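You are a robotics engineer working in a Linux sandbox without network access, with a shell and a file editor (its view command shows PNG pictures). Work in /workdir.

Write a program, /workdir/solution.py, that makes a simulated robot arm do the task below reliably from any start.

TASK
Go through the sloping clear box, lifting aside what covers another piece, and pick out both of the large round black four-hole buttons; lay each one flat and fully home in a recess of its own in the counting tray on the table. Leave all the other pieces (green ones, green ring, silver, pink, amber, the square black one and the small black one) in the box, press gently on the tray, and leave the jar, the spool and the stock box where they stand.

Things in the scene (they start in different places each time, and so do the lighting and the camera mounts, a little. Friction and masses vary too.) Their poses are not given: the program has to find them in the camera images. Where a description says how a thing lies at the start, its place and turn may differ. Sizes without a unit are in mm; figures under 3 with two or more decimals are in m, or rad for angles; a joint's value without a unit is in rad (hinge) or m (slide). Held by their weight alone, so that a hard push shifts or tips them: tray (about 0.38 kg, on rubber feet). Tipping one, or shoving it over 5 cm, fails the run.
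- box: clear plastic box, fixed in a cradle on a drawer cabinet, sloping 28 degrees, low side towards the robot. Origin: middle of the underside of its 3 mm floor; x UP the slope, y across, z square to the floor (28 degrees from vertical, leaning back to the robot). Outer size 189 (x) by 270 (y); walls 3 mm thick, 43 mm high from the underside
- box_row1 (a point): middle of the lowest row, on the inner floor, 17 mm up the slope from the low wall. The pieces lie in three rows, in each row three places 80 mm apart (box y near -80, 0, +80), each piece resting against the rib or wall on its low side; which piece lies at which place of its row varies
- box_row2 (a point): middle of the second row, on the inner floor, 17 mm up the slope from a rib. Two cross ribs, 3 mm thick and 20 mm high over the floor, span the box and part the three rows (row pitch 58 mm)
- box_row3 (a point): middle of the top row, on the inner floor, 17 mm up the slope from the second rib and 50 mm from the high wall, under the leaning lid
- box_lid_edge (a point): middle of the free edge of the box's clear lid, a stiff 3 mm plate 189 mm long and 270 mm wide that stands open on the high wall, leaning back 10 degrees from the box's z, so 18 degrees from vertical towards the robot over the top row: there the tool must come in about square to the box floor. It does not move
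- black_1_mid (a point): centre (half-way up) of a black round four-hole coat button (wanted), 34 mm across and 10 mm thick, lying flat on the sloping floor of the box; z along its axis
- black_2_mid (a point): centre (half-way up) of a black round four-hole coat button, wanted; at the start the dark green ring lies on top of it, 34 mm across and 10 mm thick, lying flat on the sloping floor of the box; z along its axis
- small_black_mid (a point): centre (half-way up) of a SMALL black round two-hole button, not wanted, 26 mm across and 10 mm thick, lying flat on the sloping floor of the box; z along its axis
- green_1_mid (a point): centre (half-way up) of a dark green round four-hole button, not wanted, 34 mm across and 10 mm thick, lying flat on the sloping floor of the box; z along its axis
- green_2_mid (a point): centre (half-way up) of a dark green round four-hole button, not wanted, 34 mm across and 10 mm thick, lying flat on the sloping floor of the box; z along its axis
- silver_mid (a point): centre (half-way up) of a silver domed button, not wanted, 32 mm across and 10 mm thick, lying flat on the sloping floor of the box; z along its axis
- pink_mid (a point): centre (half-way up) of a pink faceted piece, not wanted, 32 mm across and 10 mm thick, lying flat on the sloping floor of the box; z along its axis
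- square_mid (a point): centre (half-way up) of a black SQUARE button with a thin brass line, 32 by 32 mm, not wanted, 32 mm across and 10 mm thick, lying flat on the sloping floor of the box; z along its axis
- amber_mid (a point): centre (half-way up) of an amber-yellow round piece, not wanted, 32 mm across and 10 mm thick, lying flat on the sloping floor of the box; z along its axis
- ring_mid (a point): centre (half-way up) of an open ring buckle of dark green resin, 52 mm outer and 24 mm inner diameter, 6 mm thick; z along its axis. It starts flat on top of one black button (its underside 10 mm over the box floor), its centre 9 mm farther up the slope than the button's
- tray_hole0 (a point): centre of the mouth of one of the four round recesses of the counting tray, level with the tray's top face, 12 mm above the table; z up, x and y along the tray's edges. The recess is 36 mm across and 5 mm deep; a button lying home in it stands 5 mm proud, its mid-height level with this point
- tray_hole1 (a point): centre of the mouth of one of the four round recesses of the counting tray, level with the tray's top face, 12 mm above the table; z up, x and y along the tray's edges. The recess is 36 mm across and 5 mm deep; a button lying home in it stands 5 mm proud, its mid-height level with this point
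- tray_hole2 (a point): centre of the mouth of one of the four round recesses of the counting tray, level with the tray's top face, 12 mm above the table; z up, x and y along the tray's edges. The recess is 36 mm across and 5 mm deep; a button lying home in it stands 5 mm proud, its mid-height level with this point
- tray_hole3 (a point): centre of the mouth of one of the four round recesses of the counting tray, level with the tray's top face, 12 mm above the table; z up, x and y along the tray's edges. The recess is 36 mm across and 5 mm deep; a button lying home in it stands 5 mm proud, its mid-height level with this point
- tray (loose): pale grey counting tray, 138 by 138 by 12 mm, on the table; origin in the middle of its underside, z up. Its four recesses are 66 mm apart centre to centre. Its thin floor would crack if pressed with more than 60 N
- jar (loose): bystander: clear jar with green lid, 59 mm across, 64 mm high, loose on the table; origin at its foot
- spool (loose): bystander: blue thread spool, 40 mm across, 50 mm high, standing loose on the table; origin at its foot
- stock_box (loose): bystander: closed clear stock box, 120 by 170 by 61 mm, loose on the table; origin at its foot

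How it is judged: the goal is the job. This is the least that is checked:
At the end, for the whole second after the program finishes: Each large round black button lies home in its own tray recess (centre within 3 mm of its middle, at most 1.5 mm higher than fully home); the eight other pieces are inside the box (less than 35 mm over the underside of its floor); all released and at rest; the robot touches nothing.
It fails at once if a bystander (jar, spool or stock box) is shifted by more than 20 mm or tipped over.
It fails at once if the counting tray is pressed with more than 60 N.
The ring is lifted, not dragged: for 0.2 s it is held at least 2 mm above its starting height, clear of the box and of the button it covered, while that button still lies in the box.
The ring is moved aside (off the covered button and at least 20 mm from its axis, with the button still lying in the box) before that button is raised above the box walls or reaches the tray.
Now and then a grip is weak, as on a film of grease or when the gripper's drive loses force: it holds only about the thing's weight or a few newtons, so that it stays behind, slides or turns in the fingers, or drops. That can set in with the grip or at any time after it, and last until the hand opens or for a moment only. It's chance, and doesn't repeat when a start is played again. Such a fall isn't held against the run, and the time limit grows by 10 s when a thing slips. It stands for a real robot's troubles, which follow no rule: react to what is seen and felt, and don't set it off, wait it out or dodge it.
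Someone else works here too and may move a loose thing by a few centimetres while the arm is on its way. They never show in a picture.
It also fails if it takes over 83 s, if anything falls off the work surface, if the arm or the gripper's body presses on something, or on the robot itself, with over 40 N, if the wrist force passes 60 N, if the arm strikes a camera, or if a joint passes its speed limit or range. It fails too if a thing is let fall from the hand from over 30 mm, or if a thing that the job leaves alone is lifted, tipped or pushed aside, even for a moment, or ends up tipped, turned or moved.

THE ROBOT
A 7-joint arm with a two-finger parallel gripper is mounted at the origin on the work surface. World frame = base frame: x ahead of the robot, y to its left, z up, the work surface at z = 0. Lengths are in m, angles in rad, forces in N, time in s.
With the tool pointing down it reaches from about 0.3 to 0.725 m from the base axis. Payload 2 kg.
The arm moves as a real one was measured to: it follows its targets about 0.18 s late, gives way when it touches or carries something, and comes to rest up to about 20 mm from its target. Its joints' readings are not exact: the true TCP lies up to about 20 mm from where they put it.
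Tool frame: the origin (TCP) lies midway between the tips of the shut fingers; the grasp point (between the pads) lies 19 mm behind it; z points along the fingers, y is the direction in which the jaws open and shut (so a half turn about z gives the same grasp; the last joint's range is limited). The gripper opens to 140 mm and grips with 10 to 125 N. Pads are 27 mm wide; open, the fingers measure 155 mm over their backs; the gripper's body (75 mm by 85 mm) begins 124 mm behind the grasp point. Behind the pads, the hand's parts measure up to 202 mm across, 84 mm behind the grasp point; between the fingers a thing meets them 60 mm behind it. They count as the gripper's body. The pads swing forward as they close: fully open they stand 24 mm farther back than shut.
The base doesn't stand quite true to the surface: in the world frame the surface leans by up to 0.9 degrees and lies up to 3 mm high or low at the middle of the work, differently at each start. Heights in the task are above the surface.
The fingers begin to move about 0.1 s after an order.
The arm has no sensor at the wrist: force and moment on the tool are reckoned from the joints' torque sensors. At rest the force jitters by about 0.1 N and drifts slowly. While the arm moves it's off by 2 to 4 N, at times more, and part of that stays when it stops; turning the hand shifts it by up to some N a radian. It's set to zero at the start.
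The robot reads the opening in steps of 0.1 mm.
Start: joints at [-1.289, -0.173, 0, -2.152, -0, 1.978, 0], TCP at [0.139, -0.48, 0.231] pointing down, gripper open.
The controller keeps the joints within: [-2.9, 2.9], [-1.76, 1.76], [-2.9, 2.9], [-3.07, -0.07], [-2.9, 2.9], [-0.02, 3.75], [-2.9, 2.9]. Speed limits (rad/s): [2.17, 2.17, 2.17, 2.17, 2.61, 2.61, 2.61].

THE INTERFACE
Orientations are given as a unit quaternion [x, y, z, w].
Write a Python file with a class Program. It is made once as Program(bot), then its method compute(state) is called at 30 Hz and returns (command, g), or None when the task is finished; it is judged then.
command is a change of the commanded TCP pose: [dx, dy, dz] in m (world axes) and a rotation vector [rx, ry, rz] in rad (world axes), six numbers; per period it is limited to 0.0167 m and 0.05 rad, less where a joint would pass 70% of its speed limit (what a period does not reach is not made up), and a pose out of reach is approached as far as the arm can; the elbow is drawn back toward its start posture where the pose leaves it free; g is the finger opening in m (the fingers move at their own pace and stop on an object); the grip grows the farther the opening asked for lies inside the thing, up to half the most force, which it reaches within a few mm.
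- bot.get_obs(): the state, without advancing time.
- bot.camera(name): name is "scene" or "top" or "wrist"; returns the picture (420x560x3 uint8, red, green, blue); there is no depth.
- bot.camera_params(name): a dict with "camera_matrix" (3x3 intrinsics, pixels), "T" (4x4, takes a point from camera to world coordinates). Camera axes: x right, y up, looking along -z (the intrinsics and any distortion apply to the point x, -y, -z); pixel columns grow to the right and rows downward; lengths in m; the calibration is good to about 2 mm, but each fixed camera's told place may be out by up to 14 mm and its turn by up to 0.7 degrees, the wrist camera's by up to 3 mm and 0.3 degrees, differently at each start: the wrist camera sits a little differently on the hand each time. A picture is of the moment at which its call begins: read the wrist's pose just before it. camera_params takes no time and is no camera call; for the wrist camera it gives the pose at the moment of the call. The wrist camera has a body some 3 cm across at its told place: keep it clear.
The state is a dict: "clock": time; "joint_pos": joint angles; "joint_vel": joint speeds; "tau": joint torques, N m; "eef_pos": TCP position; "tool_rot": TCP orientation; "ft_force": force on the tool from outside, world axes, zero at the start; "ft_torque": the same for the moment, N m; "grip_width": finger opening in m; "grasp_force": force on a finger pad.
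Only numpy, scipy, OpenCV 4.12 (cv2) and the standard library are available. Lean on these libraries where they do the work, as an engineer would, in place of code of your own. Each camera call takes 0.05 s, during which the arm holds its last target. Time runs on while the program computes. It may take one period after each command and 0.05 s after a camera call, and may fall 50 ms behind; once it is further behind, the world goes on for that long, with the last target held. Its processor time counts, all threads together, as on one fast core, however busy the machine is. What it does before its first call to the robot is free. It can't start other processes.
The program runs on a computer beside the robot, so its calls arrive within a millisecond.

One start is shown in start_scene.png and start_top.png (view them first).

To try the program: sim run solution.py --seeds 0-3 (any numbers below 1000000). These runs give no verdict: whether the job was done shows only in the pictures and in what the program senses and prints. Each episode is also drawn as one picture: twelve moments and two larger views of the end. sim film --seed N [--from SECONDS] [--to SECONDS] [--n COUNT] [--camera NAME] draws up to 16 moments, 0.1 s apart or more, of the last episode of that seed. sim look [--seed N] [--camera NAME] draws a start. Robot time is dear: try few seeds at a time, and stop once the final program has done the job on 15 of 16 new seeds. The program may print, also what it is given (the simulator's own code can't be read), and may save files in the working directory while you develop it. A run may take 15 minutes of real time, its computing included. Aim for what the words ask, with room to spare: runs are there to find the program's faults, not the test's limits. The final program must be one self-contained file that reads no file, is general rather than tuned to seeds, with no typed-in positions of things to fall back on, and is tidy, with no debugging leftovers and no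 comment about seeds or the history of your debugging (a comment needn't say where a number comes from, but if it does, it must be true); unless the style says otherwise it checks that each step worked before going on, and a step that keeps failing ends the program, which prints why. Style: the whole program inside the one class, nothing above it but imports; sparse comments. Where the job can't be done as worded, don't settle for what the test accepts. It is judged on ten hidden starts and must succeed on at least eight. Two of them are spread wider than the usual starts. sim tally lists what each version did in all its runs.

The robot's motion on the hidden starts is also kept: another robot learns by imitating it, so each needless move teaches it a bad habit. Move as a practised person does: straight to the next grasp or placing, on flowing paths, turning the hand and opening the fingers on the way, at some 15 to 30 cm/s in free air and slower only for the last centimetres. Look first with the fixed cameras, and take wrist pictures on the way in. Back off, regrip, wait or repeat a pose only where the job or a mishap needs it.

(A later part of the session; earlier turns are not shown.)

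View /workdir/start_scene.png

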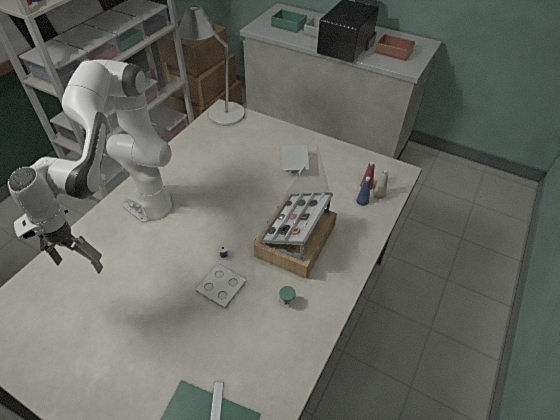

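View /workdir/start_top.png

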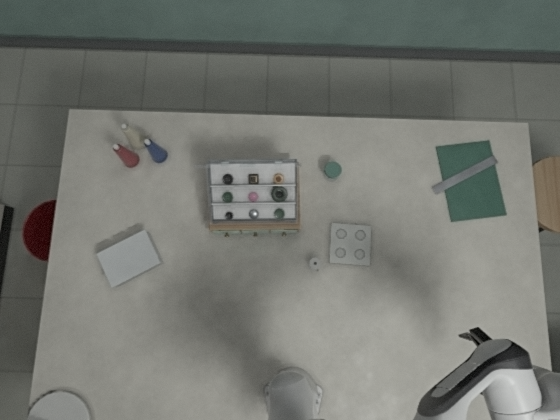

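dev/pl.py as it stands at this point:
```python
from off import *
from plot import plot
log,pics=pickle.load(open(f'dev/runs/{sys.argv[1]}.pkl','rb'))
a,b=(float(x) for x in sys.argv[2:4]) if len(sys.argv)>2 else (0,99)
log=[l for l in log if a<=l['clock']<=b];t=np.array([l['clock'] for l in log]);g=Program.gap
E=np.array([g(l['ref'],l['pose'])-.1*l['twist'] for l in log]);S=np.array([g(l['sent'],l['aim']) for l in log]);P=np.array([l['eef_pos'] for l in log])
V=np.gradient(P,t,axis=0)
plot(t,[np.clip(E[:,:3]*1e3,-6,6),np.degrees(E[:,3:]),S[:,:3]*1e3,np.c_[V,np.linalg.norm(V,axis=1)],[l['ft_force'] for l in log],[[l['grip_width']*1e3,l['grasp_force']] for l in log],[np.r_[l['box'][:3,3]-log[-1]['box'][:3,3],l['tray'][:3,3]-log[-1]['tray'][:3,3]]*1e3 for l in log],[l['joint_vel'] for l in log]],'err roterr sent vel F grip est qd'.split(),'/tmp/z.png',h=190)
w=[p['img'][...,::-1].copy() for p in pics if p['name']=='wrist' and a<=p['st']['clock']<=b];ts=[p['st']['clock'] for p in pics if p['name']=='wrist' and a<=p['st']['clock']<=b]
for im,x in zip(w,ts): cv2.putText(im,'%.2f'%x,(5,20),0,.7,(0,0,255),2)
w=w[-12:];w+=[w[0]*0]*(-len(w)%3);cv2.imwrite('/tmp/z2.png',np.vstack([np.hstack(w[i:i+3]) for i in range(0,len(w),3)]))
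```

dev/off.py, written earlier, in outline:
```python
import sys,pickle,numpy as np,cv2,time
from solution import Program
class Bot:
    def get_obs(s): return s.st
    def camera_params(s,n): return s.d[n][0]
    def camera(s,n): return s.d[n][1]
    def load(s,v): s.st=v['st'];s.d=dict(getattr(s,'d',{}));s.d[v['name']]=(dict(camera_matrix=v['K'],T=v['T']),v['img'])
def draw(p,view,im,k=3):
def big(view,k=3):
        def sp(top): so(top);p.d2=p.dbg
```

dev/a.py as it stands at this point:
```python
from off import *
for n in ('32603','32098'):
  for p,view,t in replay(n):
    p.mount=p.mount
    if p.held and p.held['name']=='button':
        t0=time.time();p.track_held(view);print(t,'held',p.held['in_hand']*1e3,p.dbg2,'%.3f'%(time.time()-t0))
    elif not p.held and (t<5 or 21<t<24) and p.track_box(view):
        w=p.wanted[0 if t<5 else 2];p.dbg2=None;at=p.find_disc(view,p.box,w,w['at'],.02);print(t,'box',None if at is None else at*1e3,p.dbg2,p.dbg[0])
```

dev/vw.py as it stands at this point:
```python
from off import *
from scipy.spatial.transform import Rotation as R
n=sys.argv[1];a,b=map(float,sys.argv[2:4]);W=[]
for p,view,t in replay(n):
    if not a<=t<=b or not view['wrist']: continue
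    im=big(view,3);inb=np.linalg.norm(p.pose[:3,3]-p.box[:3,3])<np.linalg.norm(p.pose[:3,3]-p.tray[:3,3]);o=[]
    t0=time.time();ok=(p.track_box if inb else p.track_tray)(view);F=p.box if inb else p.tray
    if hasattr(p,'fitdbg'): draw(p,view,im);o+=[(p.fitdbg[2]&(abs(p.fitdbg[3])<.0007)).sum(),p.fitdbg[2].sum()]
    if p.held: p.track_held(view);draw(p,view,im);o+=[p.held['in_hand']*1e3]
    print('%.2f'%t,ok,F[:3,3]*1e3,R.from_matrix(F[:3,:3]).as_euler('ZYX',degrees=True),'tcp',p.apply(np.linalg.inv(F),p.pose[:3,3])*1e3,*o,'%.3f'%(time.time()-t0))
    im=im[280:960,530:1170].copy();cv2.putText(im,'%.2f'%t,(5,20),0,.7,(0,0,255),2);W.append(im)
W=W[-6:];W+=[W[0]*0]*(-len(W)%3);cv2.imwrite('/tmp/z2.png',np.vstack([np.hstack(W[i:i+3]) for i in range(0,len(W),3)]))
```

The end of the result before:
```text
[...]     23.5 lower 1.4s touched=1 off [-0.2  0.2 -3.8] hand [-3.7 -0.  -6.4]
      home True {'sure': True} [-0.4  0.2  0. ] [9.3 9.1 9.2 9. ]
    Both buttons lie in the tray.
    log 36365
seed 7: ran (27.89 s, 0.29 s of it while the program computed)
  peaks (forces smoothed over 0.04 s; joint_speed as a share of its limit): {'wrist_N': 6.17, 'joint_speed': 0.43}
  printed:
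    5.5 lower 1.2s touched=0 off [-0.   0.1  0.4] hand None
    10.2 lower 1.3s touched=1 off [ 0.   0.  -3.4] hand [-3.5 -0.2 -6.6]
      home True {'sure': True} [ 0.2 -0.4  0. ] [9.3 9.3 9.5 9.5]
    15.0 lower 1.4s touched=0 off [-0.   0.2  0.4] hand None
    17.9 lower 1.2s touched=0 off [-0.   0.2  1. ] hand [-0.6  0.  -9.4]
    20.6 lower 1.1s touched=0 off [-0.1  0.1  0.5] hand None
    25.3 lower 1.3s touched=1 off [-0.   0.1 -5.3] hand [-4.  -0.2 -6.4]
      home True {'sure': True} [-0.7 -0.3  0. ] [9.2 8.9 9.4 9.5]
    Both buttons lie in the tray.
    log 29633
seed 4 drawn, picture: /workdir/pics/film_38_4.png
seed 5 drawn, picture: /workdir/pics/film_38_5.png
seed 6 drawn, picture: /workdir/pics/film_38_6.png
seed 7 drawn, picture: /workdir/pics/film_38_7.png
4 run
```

```bash
cd /workdir; python3 dev/vw.py 32563 2 11 | cut -c1-150; python3 dev/pl.py 32603 12 21; python3 dev/vw.py 32603 12 20 2>&1 | tail -3;  sed -i "s/if p.held: p.track_held/if p.held and p.held['name']=='button': p.track_held/; s/p.track_held(view);draw(p,view,im);/p.track_held(view);/" dev/vw.py; python3 dev/vw.py 32603 12 18
```

View /tmp/z.png

View /tmp/z2.png

```text
3.07 True [628.7 144.4 159.2] [  6.5 -29.1   0.5] tcp [-105.3  -96.4  174.2] 144 155 0.016
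3.32 True [629.2 145.6 159.4] [  6.5 -29.7   0.6] tcp [-65.4 -53.6 158.6] 140 153 0.007
3.57 True [628.7 146.7 159.5] [  6.4 -29.8   0.8] tcp [-15.8  -0.9 133.9] 161 174 0.007
3.82 True [628.3 148.2 159.1] [  6.3 -29.6   0.6] tcp [ 19.1  47.4 112.5] 192 209 0.007
4.07 True [628.4 147.7 157.5] [  6.3 -29.5   1.1] tcp [43.1 81.  85.5] 199 215 0.006
4.32 True [627.9 147.8 157.3] [  6.4 -29.3   1.2] tcp [45.8 84.8 55.5] 170 186 0.006
4.57 True [627.7 147.8 157.1] [  6.4 -29.3   1.1] tcp [45.2 83.3 40.3] 167 178 0.007
4.82 True [627.6 148.  156.8] [  6.4 -29.4   0.9] tcp [44.6 82.2 32.4] 152 171 0.006
5.07 True [627.4 148.  157. ] [  6.4 -29.4   0.9] tcp [44.2 81.6 25. ] 144 164 0.007
7.95 False [627.4 148.  157. ] [  6.4 -29.4   0.9] tcp [-113.  -212.8  111. ] 29 36 [-5.  -0.1 -6.8] 0.016
8.20 True [ 394.9 -315.    14.9] [65.6 -0.1 -0. ] tcp [199.1 -12.2 163. ] 122 132 [-5.  -0.1 -6.8] 0.010
8.45 True [ 394.3 -316.6   15.1] [65.5 -0.1 -0. ] tcp [132.8 -27.1 138.3] 148 160 [-5.  -0.2 -6.8] 0.010
8.70 True [ 393.8 -318.    14.3] [65.7 -0.1 -0. ] tcp [ 75.9 -33.4 112.3] 149 160 [-5.  -0.2 -6.8] 0.009
8.95 True [ 393.5 -318.1   13.7] [65.8 -0.1 -0. ] tcp [ 36.5 -36.5  73.7] 129 137 [-5.  -0.2 -6.8] 0.011
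9.20 True [ 393.9 -317.4   13.5] [66.  -0.1 -0. ] tcp [ 32.5 -38.1  38.4] 124 127 [-5.  -0.2 -6.8] 0.010
9.45 True [ 394.1 -316.9   13.4] [65.9 -0.1 -0. ] tcp [ 31.8 -36.6  21. ] 115 120 [-5.  -0.2 -6.8] 0.010
9.70 True [ 394.2 -316.7   13.4] [65.9 -0.1 -0. ] tcp [ 33.7 -36.8  12.1] 116 120 [-5.  -0.2 -6.8] 0.010
19.32 True [637.2 128.3 159.7] [  1.8 -29.2  -0. ] tcp [-12.7  83.1  35.9] 122 138 0.006
19.57 True [637.2 128.4 159.6] [  1.8 -29.3  -0. ] tcp [-12.2  81.8  33. ] 123 134 0.006
19.82 False [637.2 128.4 159.6] [  1.8 -29.3  -0. ] tcp [-13.5  81.4  25.4] 101 124 0.006
12.21 True [638.7 125.9 160.4] [  1.8 -29.2  -0.4] tcp [ -7.9  27.1 102.7] 160 164 0.007
12.46 True [638.  127.7 160.8] [  1.7 -29.1  -0.3] tcp [-9.4 72.5 91.5] 181 189 0.006
12.71 True [637.2 128.  160.6] [  1.8 -29.2  -0. ] tcp [-6.2 85.4 62.5] 180 187 0.007
12.96 True [637.4 128.3 160. ] [  1.8 -29.5  -0.1] tcp [-3.8 83.9 46.2] 160 170 0.006
13.21 True [636.1 131.9 161.1] [  1.6 -29.7  -0.8] tcp [-0.6 77.7 36.5] 137 157 0.006
13.46 True [636.1 132.2 160.6] [  1.6 -29.6  -1. ] tcp [-1.2 76.1 31.4] 139 155 0.005
13.71 True [636.4 132.4 160.1] [  1.5 -29.8  -1. ] tcp [-1.7 76.4 24.5] 125 146 0.006
14.49 True [636.5 132.6 159.1] [  1.8 -29.3  -0.3] tcp [-0.1 77.7  9.2] 91 105 0.006
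14.74 True [636.6 132.6 159.3] [  1.9 -29.3  -0. ] tcp [ 0.3 78.2 11. ] 95 107 0.006
14.99 True [637.6 132.2 159.1] [  1.8 -29.3   0. ] tcp [-0.3 73.  40.6] 131 142 0.006
15.24 True [637.9 131.1 159.7] [  1.8 -29.2  -0.2] tcp [10.3 29.2 67.3] 138 152 0.006
15.49 True [637.6 129.  159.8] [  1.8 -29.1  -0.1] tcp [ 30.4 -26.6  67. ] 154 160 0.006
15.74 True [637.4 125.6 159.5] [  1.9 -29.   -0.2] tcp [ 48.9 -60.1  62.5] 196 203 0.006
15.99 True [637.3 125.4 158.9] [  1.9 -29.   -0.3] tcp [ 52.5 -80.9  48.4] 158 176 0.006
16.24 True [636.9 125.9 159.1] [  1.9 -28.7  -0.7] tcp [ 53.4 -83.2  34.7] 142 164 0.006
16.49 True [637.  125.9 158.8] [  1.9 -28.8  -0.6] tcp [ 53.9 -83.   32.4] 141 166 0.006
16.74 True [636.8 126.  158.9] [  1.9 -28.5  -0.7] tcp [ 53.2 -80.3  32.5] 139 165 0.006
16.99 True [635.9 126.3 159.9] [  1.8 -27.8  -0.7] tcp [ 52.2 -80.5  26.8] 138 159 0.006
17.24 True [635.5 126.4 160.1] [  1.9 -27.5  -0.6] tcp [ 53.5 -80.1  18.6] 138 158 0.006
17.49 True [636.1 126.1 159.3] [  1.9 -27.9  -0.5] tcp [ 56.3 -79.3  16.7] 120 149 0.006
17.57 True [636.3 126.1 159. ] [  1.9 -28.1  -0.7] tcp [ 56.2 -79.2  16.5] 120 140 0.006
17.82 True [636.7 126.  159.1] [  1.9 -28.6  -0.7] tcp [ 55.6 -78.8  21.3] 135 161 0.006
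```

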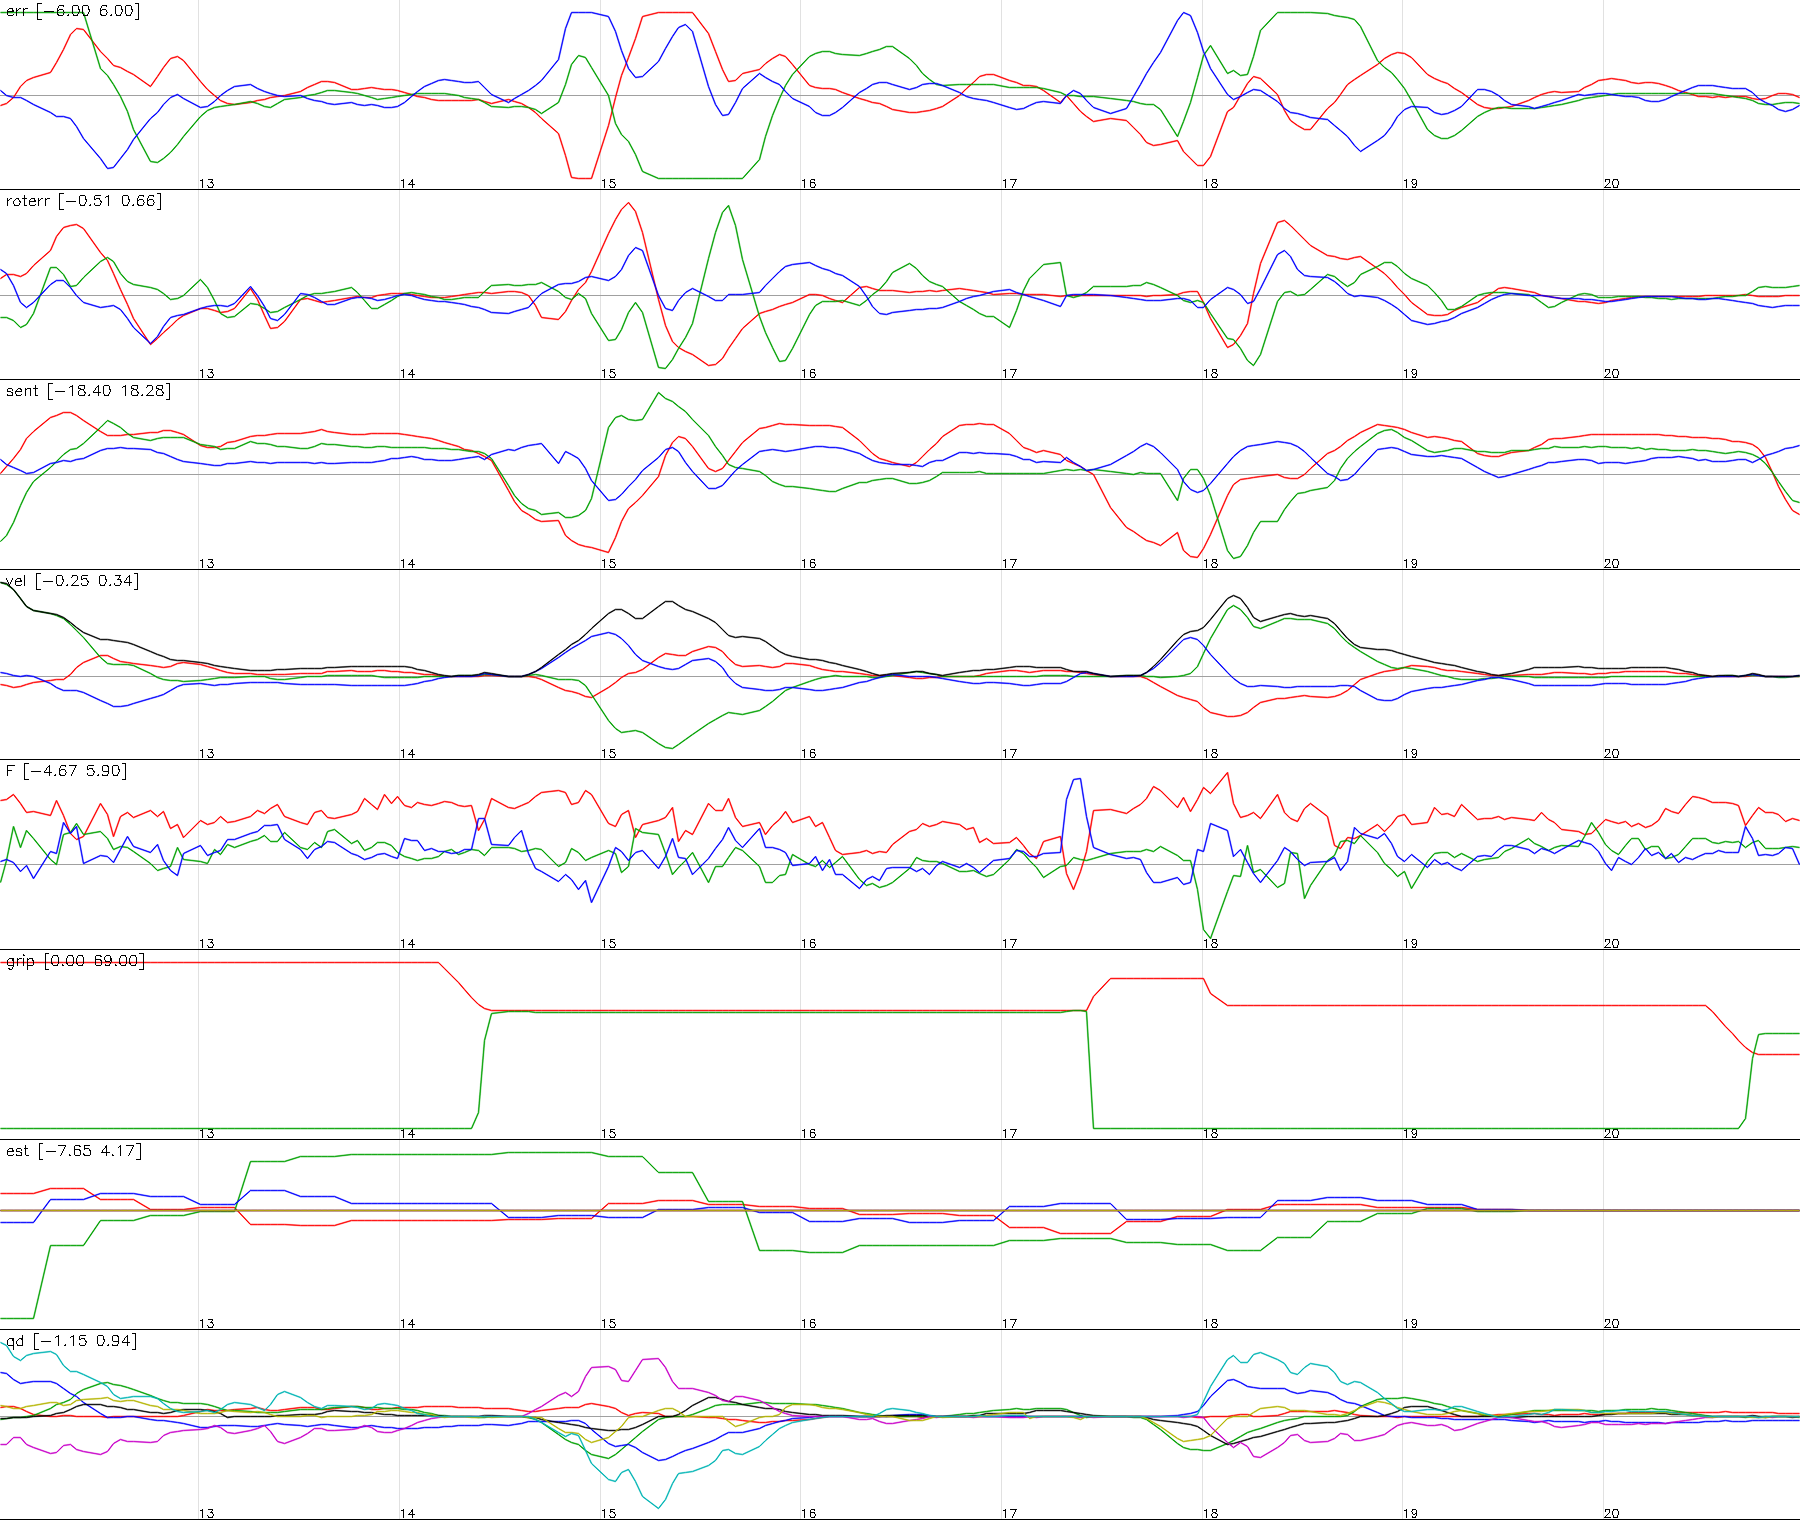

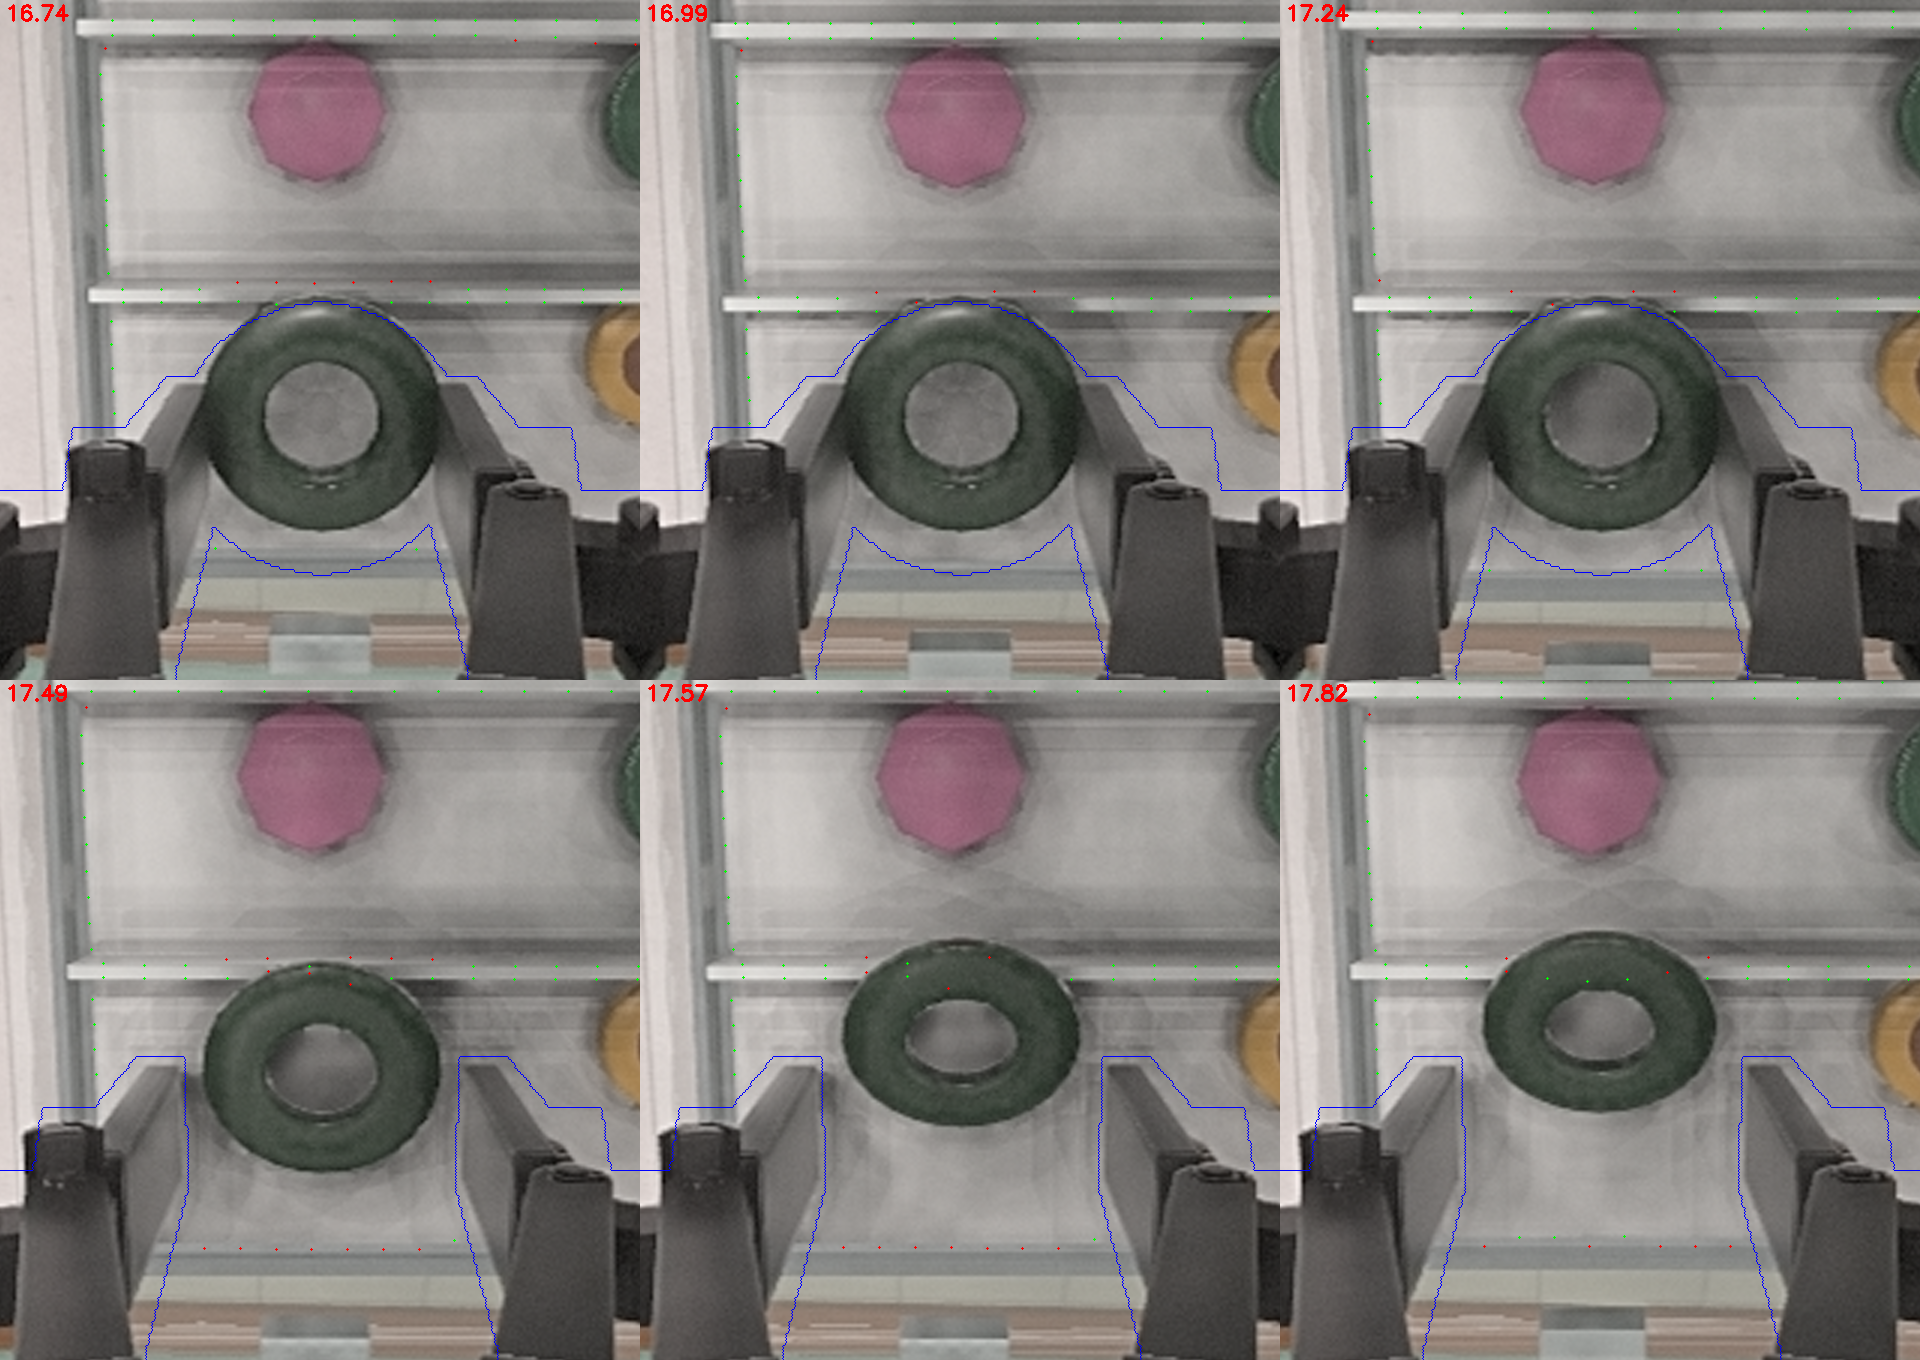

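```bash
cd /workdir; cat > dev/a.py <<'E'
from off import *
W=[]
for n in ('32603','32563','36365','29633'):
  k=0;rows=[]
  for p,view,t in replay(n):
    h=p.apply(np.linalg.inv(p.box),p.pose[:3,3])
    if abs(h[1])>.12 or not view['wrist'] or not p.track_box(view): continue
    pose,P,found,res=p.fitdbg;r=np.where(found,res,np.nan).reshape(-1,30)*1e3
    if t<5.3: print(n,'%.1f'%t,h*1e3,np.nanmedian(r,1).round(2).tolist(),found.reshape(-1,30).sum(1))
    if 11<t<16 and .02<h[2]<.06 and not p.held and k<1:
        k+=1;w=p.wanted[1];im=p.flatten(view,p.box,[-.007,w['at'][1],.016],[.05,.05],.0003);lab=p.lab(im)
        f=im.astype(np.float32);g=(f[...,1]-(f[...,0]+f[...,2])/2)/(f[...,1]+10)
        W.append(np.vstack([im[...,::-1],cv2.cvtColor(np.uint8(np.clip(g*700+60,0,255)),8)]));print('ring',w['at']*1e3)
    if 4<t<4.3: W.append(np.vstack([p.flatten(view,p.box,[-.07,s*.1,.003],[.05,.05],.0003)[...,::-1] for s in (-1,1)]))
cv2.imwrite('/tmp/z.png',np.vstack([np.hstack(W[:4]),np.hstack(W[-4:])]))
E
python3 dev/a.py 2>/dev/null
```

View /tmp/z.png

```text
32603 3.8 [ 45.3 -71.1  60.1] [0.07, 0.05, -0.32, -0.09, 0.14, 0.04, 0.03, 0.0] [21 29 22 17 30 29 30 30]
32603 4.0 [ 45.3 -81.5  48.9] [-0.01, 0.11, -0.15, -0.44, 0.09, -0.01, -0.05, 0.06] [21 11 21 16 28 28 29 29]
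32603 4.3 [ 44.1 -77.7  31. ] [0.02, 0.64, -0.24, -0.14, 0.15, 0.01, -0.17, 0.12] [21  1 15 14 27 27 27 27]
32603 4.5 [ 43.5 -78.1  29.6] [-0.03, nan, -0.15, -0.11, 0.15, -0.01, -0.16, 0.11] [22  0 14 16 26 26 27 27]
32603 4.8 [ 44.1 -78.7  21. ] [0.0, nan, 1.32, -0.04, 0.07, 0.03, -0.03, 0.02] [22  0 26 17 25 26 27 27]
ring [-1.6 81.8 19. ]
32563 3.1 [ -96.4 -107.5  167.1] [0.04, 0.05, -0.46, 0.01, 0.15, -0.13, -0.03, -0.03] [24 29 25  6 22 21 14 14]
32563 3.3 [-66.5 -52.5 157.8] [0.03, -0.02, -0.16, -0.39, 0.09, -0.07, -0.06, 0.07] [14 28 28  2 24 23 17 17]
32563 3.6 [-16.2  -0.1 134.1] [0.01, -0.02, -0.16, -0.16, 0.14, -0.03, -0.11, 0.03] [16 24 30 12 30 30 16 16]
32563 3.8 [ 19.   49.2 112. ] [0.02, 0.02, -0.1, -0.14, 0.16, -0.07, -0.1, -0.0] [29 27 29 10 30 30 28 26]
32563 4.1 [42.6 79.7 84.7] [-0.06, -0.27, 0.01, 0.01, 0.15, -0.13, -0.27, 0.17] [29 23 28 17 30 30 28 30]
32563 4.3 [45.3 85.  55.5] [-0.19, -0.24, 0.05, 0.04, 0.26, -0.03, -0.28, 0.06] [17 23 28 16 28 28 24 22]
32563 4.6 [44.9 83.3 40.1] [-0.54, -0.08, -0.05, -0.01, 0.23, -0.07, -0.22, 0.08] [ 7 22 28 15 27 27 26 26]
32563 4.8 [44.3 82.6 32. ] [-0.49, -0.02, -0.11, -0.06, 0.22, 0.01, -0.21, 0.05] [ 1 22 26 15 27 27 26 27]
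32563 5.1 [44.2 81.6 25.2] [nan, 0.01, -0.05, -0.05, 0.12, 0.04, -0.06, 0.1] [ 0 22 26 16 26 26 27 21]
ring [-7.2  0.6 19. ]
36365 3.3 [   5.6 -103.   117.6] [0.01, 0.03, -0.08, -0.2, 0.1, -0.04, -0.04, -0.01] [28 29 29 14 30 30 28 27]
36365 3.5 [ 43.2 -80.7  84.3] [0.07, 0.06, -0.12, -0.16, 0.04, -0.03, 0.01, 0.0] [22 29 30 17 30 30 30 30]
36365 3.8 [ 45.1 -76.5  55.9] [0.17, 0.06, 0.04, -0.16, -0.03, 0.07, 0.03, 0.03] [14 17 28 17 28 28 29 30]
36365 4.0 [ 45.3 -75.9  40.9] [0.05, 0.08, -0.13, -0.2, -0.0, -0.17, -0.12, 0.05] [22  7 25 16 27 27 28 28]
36365 4.3 [ 44.9 -77.6  33.1] [0.02, nan, -0.05, -0.05, 0.03, -0.12, -0.01, 0.14] [24  0 28 16 27 27 28 28]
36365 4.5 [ 45.3 -74.6  29.1] [0.02, nan, 0.05, -0.02, -0.0, -0.14, -0.01, -0.0] [24  0 25 16 26 26 27 27]
36365 4.8 [ 44.1 -75.2  20.7] [0.0, nan, -0.02, -0.06, 0.11, -0.13, -0.01, 0.11] [23  0 24 15 25 25 26 26]
ring [ -7.3 -72.6  19. ]
29633 3.3 [-31.  -80.  132.4] [0.04, 0.08, -0.25, -0.12, 0.17, -0.02, -0.07, 0.13] [22 28 29 13 30 30 22 20]
29633 3.6 [ 16.1 -34.7 116.1] [0.05, 0.04, -0.16, -0.26, 0.22, 0.06, -0.13, 0.01] [24 28 28 12 30 30 28 27]
29633 3.8 [42.1 -1.7 87.1] [0.02, 0.03, -0.08, -0.36, 0.23, 0.36, -0.06, 0.01] [26 28 28  8 30 30 30 30]
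29633 4.1 [45.2  2.  58.2] [0.05, 0.07, -0.11, -0.38, 0.12, 0.58, -0.03, -0.05] [25 27 27  8 30 30 30 30]
29633 4.3 [45.3  3.  41.9] [0.03, 0.03, -0.08, -0.36, 0.28, 0.55, -0.06, 0.02] [28 28 29  8 30 30 30 30]
29633 4.6 [44.4  1.3 33.5] [0.06, 0.05, -0.09, -0.12, 0.18, 0.6, -0.06, -0.1] [27 29 29  8 30 30 30 29]
29633 4.8 [44.4  0.8 29.3] [0.08, 0.05, -0.1, -0.55, 0.24, 0.53, -0.05, -0.02] [24 28 30  8 30 30 29 29]
29633 5.1 [44.3  0.2 21. ] [0.06, 0.06, -0.04, -0.17, 0.15, 0.58, -0.15, -0.13] [29 28 29  8 30 30 29 30]
ring [-7.6 89.6 19. ]
```

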